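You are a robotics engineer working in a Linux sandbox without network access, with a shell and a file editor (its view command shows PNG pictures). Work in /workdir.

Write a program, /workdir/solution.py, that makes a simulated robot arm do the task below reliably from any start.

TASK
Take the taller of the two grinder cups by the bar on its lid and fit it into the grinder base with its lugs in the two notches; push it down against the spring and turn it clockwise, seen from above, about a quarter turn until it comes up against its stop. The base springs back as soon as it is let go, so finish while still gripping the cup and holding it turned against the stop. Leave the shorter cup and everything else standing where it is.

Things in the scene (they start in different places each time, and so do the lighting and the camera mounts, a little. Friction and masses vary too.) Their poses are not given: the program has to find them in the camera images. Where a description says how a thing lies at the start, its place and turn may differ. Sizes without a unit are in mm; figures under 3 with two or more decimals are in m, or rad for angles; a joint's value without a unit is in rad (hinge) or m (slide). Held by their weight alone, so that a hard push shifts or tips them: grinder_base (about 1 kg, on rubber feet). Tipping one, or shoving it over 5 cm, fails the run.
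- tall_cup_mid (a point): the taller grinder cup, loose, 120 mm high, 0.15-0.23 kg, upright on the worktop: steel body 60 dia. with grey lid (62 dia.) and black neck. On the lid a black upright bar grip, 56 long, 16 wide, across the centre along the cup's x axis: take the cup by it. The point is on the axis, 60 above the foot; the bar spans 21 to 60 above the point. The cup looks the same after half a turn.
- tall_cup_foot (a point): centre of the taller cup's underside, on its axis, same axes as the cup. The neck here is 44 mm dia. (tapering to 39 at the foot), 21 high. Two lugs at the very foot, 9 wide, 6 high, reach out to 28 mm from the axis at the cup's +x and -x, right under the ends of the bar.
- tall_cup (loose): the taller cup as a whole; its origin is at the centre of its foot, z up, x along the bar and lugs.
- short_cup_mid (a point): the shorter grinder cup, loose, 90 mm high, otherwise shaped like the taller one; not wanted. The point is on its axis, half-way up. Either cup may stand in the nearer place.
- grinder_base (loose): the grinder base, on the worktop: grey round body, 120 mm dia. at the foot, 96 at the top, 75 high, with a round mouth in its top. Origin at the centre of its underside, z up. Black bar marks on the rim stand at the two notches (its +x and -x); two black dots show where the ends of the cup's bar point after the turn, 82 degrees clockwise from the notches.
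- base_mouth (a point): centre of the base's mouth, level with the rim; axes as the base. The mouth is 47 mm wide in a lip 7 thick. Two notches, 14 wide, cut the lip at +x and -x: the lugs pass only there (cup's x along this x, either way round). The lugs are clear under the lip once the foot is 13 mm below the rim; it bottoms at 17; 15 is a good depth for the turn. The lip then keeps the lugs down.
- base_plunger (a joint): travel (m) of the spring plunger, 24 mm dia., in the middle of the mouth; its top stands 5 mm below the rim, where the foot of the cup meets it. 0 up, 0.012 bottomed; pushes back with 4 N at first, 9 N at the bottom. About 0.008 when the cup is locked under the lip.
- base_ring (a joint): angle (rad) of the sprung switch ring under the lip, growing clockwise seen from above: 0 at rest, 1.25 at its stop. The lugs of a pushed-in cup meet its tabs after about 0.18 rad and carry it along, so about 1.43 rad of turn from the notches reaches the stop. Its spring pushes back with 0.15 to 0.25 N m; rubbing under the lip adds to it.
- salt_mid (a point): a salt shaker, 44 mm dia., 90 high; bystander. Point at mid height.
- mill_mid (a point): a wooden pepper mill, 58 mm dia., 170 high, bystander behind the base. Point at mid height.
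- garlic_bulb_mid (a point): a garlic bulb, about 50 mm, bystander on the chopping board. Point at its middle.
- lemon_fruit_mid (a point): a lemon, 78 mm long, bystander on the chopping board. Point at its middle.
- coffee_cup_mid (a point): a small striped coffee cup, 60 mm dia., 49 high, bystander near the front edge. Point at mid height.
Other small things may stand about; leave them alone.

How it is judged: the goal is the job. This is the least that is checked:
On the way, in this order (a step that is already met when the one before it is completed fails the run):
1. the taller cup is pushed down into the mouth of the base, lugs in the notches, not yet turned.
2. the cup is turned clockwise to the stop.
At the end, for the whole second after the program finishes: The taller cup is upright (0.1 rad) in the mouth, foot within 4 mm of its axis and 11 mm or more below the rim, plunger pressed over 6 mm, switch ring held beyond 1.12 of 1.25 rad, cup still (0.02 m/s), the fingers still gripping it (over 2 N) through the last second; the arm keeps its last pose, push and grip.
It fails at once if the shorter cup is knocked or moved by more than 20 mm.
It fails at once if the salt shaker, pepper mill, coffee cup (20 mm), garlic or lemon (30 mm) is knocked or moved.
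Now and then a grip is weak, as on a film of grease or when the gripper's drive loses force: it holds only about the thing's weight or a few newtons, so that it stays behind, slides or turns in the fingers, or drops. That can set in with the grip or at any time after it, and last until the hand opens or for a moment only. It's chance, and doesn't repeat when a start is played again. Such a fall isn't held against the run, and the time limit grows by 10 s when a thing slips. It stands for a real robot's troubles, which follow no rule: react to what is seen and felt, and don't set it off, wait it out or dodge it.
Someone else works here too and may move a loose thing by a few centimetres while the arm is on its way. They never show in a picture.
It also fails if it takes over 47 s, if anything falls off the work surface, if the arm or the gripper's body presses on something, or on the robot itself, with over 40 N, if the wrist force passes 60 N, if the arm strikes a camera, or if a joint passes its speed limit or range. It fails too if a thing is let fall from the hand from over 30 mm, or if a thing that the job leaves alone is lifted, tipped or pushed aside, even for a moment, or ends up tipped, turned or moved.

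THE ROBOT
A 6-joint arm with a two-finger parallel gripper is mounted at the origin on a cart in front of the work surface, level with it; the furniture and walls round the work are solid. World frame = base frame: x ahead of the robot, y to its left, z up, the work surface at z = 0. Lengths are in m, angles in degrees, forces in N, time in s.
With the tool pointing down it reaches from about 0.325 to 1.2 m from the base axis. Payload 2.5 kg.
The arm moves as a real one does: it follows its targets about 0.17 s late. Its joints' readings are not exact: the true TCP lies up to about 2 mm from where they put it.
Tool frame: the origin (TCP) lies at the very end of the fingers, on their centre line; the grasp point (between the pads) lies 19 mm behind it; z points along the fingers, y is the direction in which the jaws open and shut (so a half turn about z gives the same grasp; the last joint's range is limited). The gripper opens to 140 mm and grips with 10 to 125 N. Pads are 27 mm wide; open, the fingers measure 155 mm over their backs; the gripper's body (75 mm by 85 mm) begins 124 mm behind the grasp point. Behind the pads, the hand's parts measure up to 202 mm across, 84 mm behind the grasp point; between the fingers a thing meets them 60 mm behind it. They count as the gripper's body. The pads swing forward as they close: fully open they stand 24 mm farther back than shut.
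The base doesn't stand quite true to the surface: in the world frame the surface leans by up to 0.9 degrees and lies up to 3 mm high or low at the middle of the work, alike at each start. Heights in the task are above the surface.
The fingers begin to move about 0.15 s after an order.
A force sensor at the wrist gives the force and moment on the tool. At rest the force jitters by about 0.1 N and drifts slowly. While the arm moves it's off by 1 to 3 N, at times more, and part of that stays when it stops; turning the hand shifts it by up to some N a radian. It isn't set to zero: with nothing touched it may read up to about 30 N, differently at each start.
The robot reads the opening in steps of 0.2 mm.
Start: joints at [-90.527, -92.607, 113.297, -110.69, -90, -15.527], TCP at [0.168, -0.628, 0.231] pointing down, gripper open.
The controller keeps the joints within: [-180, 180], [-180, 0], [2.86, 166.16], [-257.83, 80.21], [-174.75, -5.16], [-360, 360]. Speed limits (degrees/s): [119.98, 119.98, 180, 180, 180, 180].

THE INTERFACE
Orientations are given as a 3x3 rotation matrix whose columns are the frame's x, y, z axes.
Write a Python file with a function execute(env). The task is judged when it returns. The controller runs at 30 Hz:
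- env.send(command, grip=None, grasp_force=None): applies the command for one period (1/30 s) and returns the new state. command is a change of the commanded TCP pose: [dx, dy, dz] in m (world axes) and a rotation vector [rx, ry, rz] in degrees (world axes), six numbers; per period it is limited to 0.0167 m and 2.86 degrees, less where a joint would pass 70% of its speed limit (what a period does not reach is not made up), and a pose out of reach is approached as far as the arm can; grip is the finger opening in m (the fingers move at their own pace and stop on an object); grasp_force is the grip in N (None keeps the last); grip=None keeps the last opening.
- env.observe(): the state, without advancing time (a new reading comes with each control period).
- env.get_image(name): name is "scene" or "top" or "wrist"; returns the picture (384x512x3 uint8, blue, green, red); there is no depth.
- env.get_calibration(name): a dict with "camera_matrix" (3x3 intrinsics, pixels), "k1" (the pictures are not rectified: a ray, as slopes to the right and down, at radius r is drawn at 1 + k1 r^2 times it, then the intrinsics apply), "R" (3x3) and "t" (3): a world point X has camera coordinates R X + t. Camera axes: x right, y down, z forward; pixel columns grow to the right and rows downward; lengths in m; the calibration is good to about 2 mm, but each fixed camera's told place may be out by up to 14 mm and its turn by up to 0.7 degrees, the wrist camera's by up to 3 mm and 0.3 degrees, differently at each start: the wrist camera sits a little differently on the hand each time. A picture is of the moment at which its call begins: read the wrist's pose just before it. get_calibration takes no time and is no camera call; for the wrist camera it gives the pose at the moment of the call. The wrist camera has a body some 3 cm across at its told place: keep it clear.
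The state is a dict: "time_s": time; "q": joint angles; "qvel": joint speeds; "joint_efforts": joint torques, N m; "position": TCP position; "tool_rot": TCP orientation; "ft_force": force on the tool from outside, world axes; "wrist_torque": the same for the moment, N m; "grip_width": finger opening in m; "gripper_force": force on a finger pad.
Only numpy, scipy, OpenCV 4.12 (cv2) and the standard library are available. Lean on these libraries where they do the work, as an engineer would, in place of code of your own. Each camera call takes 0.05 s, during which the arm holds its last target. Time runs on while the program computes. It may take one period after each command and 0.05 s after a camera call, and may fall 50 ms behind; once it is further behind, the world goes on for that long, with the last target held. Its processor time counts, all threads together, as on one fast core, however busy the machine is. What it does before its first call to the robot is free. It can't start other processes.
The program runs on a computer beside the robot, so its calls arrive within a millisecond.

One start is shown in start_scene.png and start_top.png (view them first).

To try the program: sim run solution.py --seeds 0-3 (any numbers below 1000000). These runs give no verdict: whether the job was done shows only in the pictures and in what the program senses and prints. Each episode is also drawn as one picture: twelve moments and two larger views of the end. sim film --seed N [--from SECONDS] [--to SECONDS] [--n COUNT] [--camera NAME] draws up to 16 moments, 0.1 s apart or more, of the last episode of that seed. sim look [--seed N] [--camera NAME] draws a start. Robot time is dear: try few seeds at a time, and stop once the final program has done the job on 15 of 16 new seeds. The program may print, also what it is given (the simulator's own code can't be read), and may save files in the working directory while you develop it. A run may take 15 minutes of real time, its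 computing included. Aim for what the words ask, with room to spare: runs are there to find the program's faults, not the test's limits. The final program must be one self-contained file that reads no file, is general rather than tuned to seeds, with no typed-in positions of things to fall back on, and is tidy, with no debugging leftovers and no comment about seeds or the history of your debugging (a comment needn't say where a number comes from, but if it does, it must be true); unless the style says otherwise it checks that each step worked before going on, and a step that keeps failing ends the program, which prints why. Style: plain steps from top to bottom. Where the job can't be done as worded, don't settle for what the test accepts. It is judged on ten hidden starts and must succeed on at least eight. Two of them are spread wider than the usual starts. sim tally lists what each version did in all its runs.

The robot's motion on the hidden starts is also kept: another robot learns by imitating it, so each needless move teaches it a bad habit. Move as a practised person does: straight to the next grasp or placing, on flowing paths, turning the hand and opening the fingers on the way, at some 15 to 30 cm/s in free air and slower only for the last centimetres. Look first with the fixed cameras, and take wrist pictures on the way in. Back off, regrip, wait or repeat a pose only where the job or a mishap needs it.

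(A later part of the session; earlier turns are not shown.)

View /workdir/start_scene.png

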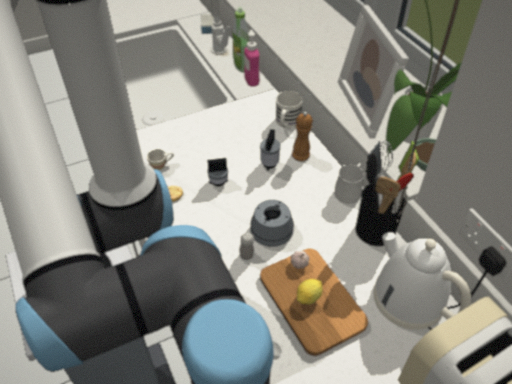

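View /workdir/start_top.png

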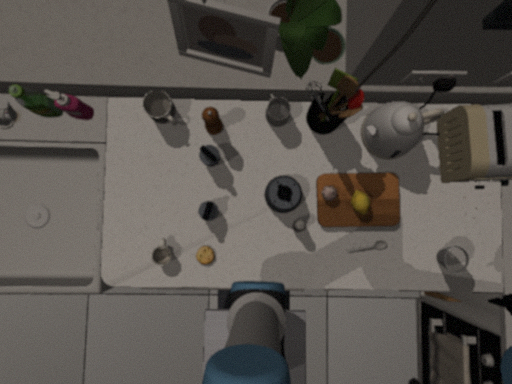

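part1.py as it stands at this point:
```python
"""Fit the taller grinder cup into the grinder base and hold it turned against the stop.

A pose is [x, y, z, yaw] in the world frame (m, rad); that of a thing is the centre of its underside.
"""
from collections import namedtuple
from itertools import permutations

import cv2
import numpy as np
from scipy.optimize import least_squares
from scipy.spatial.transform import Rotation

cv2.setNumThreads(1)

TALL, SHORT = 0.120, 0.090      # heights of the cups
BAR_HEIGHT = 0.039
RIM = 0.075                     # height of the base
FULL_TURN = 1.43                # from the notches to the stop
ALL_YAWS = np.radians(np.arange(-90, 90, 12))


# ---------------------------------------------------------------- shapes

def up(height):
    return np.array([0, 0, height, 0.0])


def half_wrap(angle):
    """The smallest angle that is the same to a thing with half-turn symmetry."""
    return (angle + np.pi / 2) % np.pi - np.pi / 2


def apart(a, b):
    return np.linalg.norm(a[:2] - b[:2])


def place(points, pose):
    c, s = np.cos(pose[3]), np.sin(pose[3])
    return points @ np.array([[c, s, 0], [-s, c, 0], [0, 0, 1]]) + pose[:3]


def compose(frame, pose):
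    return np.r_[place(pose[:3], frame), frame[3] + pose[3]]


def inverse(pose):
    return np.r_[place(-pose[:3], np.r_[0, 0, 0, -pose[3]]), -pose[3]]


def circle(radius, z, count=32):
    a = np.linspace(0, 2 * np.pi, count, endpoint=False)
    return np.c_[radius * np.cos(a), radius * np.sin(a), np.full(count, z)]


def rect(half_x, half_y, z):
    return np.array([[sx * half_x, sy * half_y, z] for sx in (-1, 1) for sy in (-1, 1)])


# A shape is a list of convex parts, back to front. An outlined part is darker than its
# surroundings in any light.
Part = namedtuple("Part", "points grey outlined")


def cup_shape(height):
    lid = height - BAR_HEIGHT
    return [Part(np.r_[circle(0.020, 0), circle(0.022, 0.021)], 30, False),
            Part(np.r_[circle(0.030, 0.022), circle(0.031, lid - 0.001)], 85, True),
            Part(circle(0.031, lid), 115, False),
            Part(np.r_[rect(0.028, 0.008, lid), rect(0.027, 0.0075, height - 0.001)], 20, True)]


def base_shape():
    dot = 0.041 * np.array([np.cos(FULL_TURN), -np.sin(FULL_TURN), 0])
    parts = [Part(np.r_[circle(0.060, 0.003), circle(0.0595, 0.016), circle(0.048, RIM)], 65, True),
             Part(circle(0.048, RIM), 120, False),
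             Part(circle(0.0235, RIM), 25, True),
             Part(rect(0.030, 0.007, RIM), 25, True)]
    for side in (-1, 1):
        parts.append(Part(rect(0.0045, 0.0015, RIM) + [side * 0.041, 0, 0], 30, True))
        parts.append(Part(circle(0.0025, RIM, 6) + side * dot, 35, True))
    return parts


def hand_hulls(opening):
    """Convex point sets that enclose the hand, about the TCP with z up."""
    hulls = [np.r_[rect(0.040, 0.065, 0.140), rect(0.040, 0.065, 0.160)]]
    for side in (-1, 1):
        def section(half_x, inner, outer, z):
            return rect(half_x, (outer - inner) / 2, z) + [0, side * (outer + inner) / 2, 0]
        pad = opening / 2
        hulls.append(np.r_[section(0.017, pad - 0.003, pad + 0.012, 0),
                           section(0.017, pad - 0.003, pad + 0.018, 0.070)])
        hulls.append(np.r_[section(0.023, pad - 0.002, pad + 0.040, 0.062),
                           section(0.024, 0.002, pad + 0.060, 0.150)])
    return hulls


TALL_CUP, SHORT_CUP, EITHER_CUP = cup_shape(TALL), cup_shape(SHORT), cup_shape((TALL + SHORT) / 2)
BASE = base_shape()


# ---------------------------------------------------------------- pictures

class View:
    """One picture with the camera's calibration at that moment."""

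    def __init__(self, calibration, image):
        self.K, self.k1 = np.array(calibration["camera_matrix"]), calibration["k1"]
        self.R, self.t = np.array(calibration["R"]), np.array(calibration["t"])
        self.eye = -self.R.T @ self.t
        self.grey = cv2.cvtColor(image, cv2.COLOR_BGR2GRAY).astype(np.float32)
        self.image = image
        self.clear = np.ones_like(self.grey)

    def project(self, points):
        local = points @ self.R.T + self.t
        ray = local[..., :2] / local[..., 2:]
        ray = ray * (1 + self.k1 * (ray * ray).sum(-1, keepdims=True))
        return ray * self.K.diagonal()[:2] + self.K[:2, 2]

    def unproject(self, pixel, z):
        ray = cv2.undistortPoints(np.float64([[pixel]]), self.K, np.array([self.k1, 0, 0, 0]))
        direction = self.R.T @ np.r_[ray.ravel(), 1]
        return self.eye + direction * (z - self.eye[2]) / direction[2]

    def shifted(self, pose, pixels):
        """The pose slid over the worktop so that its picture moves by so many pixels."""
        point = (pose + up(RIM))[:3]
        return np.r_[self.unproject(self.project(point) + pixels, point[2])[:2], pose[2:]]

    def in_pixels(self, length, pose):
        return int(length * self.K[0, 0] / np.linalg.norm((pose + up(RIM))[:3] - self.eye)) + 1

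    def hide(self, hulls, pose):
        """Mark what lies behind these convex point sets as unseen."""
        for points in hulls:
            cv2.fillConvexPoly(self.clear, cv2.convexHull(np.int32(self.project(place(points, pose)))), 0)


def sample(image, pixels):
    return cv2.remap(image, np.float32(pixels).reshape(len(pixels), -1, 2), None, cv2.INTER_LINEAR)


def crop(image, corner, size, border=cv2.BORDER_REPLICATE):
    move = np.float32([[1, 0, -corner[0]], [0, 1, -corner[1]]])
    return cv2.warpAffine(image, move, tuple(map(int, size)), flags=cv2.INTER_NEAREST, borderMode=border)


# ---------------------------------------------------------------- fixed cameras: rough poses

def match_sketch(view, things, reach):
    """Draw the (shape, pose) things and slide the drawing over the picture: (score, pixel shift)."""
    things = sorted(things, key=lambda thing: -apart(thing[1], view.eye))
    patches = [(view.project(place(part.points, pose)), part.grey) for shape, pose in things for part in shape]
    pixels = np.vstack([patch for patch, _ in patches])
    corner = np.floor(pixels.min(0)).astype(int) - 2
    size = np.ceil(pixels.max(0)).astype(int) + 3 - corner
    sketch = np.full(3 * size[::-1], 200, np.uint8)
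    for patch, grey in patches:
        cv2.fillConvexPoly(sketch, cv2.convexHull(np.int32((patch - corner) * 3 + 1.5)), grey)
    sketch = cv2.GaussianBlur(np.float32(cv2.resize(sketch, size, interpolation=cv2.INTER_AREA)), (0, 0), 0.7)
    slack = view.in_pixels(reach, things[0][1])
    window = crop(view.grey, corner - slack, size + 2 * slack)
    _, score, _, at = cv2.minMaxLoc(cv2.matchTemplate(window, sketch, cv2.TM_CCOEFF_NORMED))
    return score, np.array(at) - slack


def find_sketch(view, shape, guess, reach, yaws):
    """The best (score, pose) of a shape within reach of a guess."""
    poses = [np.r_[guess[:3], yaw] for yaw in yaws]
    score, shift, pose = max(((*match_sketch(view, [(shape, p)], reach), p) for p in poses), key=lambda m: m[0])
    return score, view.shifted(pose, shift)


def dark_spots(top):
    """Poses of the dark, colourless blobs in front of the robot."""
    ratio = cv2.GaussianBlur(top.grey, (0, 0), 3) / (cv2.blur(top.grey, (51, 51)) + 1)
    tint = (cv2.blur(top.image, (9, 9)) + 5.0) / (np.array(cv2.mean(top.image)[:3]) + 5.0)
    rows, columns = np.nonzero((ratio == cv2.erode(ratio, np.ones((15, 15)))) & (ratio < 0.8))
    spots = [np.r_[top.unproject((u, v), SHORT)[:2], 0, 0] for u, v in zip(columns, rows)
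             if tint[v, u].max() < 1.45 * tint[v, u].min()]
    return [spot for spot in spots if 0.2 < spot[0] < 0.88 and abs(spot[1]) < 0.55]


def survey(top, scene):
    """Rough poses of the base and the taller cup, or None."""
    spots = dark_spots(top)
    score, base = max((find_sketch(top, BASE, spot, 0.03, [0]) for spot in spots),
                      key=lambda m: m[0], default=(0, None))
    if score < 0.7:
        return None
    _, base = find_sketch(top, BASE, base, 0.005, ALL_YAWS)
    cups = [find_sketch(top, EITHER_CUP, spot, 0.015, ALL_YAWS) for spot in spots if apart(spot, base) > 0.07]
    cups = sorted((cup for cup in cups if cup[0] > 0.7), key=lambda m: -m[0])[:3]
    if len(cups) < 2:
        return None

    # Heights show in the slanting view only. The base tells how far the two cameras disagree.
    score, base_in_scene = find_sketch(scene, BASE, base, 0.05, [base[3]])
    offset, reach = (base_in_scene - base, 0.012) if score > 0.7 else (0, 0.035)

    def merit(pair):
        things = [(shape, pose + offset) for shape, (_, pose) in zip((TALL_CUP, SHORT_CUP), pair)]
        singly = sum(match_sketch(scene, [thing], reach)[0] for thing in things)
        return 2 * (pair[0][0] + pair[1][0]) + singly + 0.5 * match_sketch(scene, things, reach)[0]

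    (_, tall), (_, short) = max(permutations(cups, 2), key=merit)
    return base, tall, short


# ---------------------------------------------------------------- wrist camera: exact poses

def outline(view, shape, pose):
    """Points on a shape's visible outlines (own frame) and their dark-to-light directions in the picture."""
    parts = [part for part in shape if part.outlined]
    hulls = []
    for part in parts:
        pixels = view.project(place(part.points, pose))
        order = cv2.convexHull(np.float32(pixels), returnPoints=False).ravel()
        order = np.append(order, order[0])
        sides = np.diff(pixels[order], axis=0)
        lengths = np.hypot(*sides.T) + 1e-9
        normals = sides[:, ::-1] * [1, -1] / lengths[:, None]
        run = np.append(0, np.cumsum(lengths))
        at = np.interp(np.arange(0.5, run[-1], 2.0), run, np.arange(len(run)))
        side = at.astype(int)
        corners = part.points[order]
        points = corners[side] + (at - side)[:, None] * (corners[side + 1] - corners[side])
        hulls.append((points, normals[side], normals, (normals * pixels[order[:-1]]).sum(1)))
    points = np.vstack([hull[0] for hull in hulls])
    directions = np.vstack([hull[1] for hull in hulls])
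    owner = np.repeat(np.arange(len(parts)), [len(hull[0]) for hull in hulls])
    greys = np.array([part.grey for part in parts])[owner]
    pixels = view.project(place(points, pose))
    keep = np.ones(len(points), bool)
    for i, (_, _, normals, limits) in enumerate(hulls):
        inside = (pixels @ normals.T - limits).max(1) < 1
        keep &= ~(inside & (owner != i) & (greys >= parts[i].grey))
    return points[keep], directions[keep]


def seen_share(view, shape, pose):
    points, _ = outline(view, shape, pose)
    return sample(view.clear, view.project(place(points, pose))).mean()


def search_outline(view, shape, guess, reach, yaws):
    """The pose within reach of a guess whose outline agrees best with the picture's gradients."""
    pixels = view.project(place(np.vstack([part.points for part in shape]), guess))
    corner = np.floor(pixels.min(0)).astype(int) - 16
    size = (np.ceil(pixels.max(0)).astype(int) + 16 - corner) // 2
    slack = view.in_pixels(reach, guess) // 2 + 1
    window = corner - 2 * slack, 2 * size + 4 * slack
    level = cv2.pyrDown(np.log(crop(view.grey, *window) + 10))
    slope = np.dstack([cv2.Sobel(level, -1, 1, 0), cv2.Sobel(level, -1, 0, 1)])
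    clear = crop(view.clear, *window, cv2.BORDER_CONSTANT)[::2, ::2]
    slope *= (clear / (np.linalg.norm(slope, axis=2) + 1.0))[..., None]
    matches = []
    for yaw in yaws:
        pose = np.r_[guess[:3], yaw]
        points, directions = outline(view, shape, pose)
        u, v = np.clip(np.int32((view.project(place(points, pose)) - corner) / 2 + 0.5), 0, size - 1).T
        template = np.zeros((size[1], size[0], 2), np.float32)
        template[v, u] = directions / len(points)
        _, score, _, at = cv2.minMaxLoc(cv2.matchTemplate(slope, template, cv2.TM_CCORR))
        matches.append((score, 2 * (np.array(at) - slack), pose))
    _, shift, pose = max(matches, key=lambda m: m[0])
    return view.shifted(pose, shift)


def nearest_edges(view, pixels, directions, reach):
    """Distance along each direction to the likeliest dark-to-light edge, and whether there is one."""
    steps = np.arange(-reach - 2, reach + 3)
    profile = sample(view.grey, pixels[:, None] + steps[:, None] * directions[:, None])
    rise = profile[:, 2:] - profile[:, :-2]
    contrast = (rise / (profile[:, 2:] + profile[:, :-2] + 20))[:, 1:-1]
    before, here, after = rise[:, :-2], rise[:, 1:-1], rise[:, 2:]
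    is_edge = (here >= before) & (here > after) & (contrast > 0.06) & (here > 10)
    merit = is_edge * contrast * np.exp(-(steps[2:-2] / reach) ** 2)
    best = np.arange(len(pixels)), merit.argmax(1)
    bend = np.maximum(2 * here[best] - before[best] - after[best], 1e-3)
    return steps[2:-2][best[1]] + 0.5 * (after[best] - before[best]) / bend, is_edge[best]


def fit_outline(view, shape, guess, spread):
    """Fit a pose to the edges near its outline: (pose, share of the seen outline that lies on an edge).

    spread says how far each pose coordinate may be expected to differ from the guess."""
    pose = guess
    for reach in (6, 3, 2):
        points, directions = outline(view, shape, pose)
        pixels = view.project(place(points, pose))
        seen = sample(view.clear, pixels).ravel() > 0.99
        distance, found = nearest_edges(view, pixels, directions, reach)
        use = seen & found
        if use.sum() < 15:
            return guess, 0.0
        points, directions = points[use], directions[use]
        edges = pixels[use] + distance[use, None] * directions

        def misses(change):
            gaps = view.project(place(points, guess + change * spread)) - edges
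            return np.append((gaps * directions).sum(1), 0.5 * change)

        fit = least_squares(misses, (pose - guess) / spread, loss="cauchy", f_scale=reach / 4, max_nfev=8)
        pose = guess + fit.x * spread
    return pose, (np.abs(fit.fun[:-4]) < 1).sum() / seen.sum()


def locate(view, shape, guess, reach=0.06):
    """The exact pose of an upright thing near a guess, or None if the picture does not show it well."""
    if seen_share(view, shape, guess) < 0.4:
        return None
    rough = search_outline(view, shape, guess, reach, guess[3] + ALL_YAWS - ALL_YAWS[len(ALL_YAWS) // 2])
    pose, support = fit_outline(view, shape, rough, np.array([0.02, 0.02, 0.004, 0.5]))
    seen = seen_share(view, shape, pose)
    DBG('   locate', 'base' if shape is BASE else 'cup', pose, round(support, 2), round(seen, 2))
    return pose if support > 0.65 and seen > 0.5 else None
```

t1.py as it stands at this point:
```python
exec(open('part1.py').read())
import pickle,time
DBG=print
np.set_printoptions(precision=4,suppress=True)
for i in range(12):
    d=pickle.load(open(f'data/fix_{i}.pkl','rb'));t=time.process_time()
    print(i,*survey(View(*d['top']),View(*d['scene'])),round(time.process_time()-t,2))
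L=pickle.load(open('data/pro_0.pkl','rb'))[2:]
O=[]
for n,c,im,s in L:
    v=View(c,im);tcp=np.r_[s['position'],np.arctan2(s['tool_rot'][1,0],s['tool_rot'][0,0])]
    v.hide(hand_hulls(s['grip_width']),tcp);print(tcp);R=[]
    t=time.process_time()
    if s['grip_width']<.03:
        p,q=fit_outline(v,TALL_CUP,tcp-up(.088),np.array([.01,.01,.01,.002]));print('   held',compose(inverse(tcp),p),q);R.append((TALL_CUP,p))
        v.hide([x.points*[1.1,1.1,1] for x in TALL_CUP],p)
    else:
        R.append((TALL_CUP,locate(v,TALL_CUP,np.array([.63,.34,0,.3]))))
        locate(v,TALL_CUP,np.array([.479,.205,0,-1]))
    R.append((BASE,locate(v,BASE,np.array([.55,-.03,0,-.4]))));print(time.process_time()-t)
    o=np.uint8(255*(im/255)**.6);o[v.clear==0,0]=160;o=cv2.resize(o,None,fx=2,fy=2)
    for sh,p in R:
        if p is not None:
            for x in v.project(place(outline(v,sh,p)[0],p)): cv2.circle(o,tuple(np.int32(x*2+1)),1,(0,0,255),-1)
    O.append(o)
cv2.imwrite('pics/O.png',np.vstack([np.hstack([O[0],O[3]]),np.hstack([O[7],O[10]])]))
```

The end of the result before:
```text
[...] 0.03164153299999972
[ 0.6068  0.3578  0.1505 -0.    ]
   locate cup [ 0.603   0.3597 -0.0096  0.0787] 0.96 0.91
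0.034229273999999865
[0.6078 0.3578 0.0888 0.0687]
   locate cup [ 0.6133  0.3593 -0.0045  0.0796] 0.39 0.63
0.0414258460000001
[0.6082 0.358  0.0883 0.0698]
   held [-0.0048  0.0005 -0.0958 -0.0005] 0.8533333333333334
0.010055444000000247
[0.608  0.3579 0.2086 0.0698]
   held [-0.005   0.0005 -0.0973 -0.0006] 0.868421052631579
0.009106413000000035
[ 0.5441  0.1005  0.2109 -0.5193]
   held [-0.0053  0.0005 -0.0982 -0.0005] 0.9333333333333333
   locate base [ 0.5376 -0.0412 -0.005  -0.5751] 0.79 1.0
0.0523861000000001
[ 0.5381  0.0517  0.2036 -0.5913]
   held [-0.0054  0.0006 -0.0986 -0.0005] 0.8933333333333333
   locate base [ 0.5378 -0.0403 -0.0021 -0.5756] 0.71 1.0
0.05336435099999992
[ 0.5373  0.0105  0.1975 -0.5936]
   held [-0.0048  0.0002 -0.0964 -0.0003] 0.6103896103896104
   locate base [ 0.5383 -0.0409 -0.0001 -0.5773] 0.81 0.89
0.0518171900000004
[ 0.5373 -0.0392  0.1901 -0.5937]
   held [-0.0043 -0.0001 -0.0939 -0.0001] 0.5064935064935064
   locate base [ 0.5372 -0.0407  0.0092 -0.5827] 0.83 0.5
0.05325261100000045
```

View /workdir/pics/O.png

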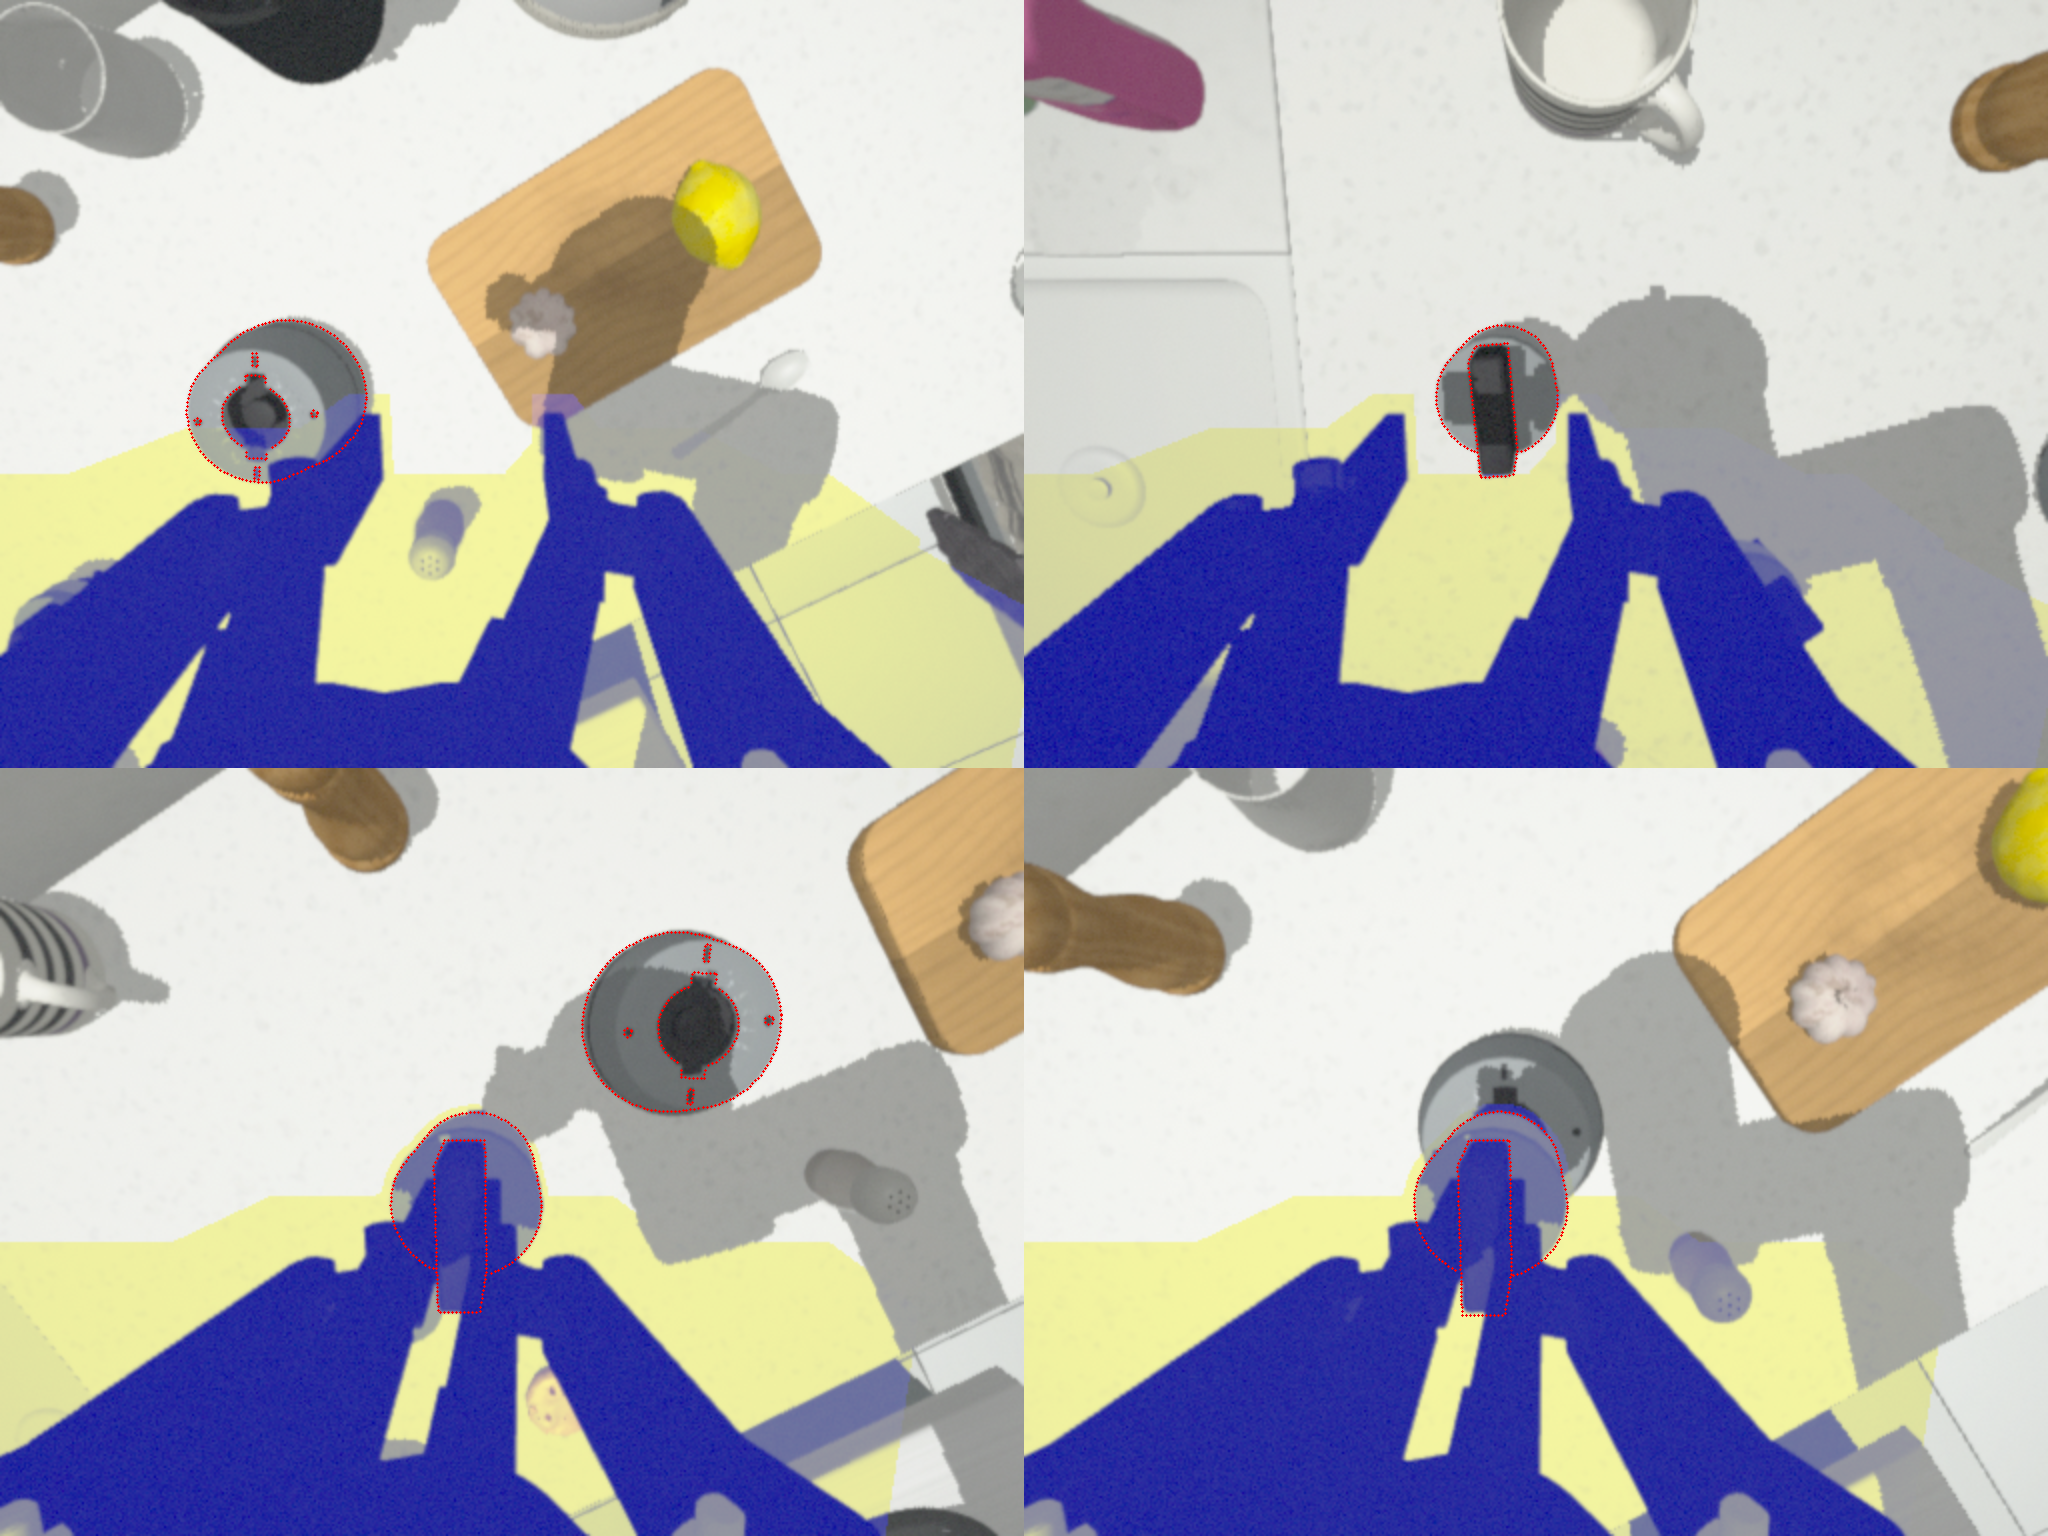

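```bash
cd /workdir; python3 - <<'E'
s=open('part1.py').read()
a=s.index('    hulls = [np.r_[rect(0.040');b=s.index('    return hulls')
s=s[:a]+'''    pad = opening / 2
    sections = [[(0.017, pad - 0.003, pad + 0.011, 0.000), (0.016, pad - 0.003, pad + 0.013, 0.065)],
                [(0.019, pad + 0.002, pad + 0.026, 0.060), (0.019, pad + 0.002, pad + 0.026, 0.080)],
                [(0.012, pad - 0.002, pad + 0.048, 0.070), (0.016, 0.002 + pad / 4, pad + 0.050, 0.150)]]
    hulls = [np.r_[rect(0.009, 0.065, 0.140), rect(0.009, 0.065, 0.165)]]
    for side in (-1, 1):
        for link in sections:
            hulls.append(np.vstack([rect(half_x, (outer - inner) / 2, z) + [0, side * (outer + inner) / 2, 0]
                                    for half_x, inner, outer, z in link]))
'''+s[b:]
open('part1.py','w').write(s)
E
cat > t2.py <<'E'
exec(open('part1.py').read())
import pickle
DBG=lambda *a:0
np.set_printoptions(precision=4,suppress=True)
L=pickle.load(open('data/pro_0.pkl','rb'))[2:]
V=[]
for n,c,im,s in L:
    v=View(c,im);tcp=np.r_[s['position'],np.arctan2(s['tool_rot'][1,0],s['tool_rot'][0,0])];v.hide(hand_hulls(s['grip_width']),tcp)
    if s['grip_width']<.03: v.hide([x.points*[1.1,1.1,1] for x in TALL_CUP],compose(tcp,np.array([-.005,0,-.097,0])))
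    V.append(v)
def bundle(vs,mk,x):
    for it in range(8):
        E=[]
        for v in vs:
            p,d=outline(v,mk(x[4:]),x[:4]);px=v.project(place(p,x[:4]));di,f=nearest_edges(v,px,d,3);f&=sample(v.clear,px).ravel()>.99
            E.append(((px+di[:,None]*d)[f],d[f],px[f]))
        def sd(v,x,e):
            out=[]
            for part in mk(x[4:]):
                if part.outlined:
                    px=v.project(place(part.points,x[:4]));o=cv2.convexHull(np.float32(px),returnPoints=False).ravel();h=px[o];s=np.roll(h,-1,0)-h
                    n=s[:,::-1]*[1,-1]/np.hypot(*s.T)[:,None];out.append((e@n.T-(n*h).sum(1)).max(1))
            return np.array(out)
        own=[np.abs(sd(v,x,e[2])).argmin(0) for v,e in zip(vs,E)]
        x0=x.copy()
        r=least_squares(lambda x:np.concatenate([sd(v,x,e[0])[o,np.arange(len(o))] for v,e,o in zip(vs,E,own)]+[(x-x0)*100]),x,loss='cauchy',f_scale=.5,x_scale=.001);x=r.x
    print(x,np.median(abs(r.fun)))
def mc(q): return [Part(np.r_[circle(.03,q[0]),circle(q[1],.080)],85,True),Part(np.r_[rect(q[2],q[3],.081),rect(q[4],q[5],.119)],20,True)]
bundle(V[1:5],mc,np.array([.603,.36,-.009,.078,.022,.031,.028,.008,.027,.0075]))
def mb(q): return [Part(np.r_[circle(q[0],.003),circle(q[1],q[2]),circle(q[3],RIM)],65,True),Part(circle(q[4],RIM),25,True),Part(rect(q[5],q[6],RIM),25,True)]+BASE[4:]
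bundle([V[i] for i in(0,7,8,9,10)],mb,np.array([.5376,-.0405,-.005,-.576,.06,.06,.016,.048,.0235,.03,.007]))
E
python3 t2.py; python3 t1.py | tail -n +13
```

View /workdir/pics/O.png

```text
[ 0.6042  0.359  -0.0046  0.0814  0.0262  0.0305  0.0274  0.0075  0.0261
  0.0076] 0.36841354889480726
[ 0.5378 -0.0403 -0.002  -0.577   0.0591  0.0589  0.0335  0.0478  0.0233
  0.0309  0.0067] 0.24160857878534614
[ 0.4992 -0.201   0.26   -0.5018]
   locate base [ 0.5375 -0.0376 -0.005  -0.5766] 0.87 0.66
0.0426494660000003
[0.6156 0.2084 0.2401 0.2589]
   locate cup [ 0.6022  0.3617 -0.0102  0.0784] 0.96 1.0
   locate cup [ 0.4589  0.2128 -0.0481 -0.8925] 0.76 1.0
   locate base [ 0.5359 -0.0464 -0.0103 -0.5887] 0.91 0.45
0.0953116770000002
[0.6058 0.3527 0.2004 0.0037]
   locate cup [ 0.6033  0.3601 -0.0093  0.0767] 0.95 1.0
0.030926731000000096
[ 0.6068  0.3578  0.1505 -0.    ]
   locate cup [ 0.603   0.3597 -0.0098  0.0789] 0.95 0.97
0.03452127299999974
[0.6078 0.3578 0.0888 0.0687]
   locate cup [ 0.603   0.3589 -0.0088  0.0803] 0.94 0.86
0.04075471599999991
[0.6082 0.358  0.0883 0.0698]
   held [-0.0045  0.0002 -0.0938 -0.0005] 0.8470588235294118
0.00890994299999992
[0.608  0.3579 0.2086 0.0698]
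   held [-0.0047  0.0004 -0.095  -0.0005] 0.8928571428571429
0.009188893999999781
[ 0.5441  0.1005  0.2109 -0.5193]
   held [-0.0049  0.0003 -0.096  -0.0005] 0.9404761904761905
   locate base [ 0.5376 -0.0412 -0.005  -0.5751] 0.79 1.0
0.05171813000000025
[ 0.5381  0.0517  0.2036 -0.5913]
   held [-0.005   0.0004 -0.0958 -0.0003] 0.9036144578313253
   locate base [ 0.5378 -0.0403 -0.0021 -0.5756] 0.71 1.0
0.05297370999999984
[ 0.5373  0.0105  0.1975 -0.5936]
   held [-0.0046  0.0001 -0.0949 -0.0003] 0.6547619047619048
   locate base [ 0.5383 -0.0409 -0.0001 -0.5773] 0.81 0.89
0.052562120999999795
[ 0.5373 -0.0392  0.1901 -0.5937]
   held [-0.0042 -0.0001 -0.0934 -0.0001] 0.5529411764705883
   locate base [ 0.5372 -0.0407  0.0091 -0.5828] 0.82 0.5
0.05222375999999951
```

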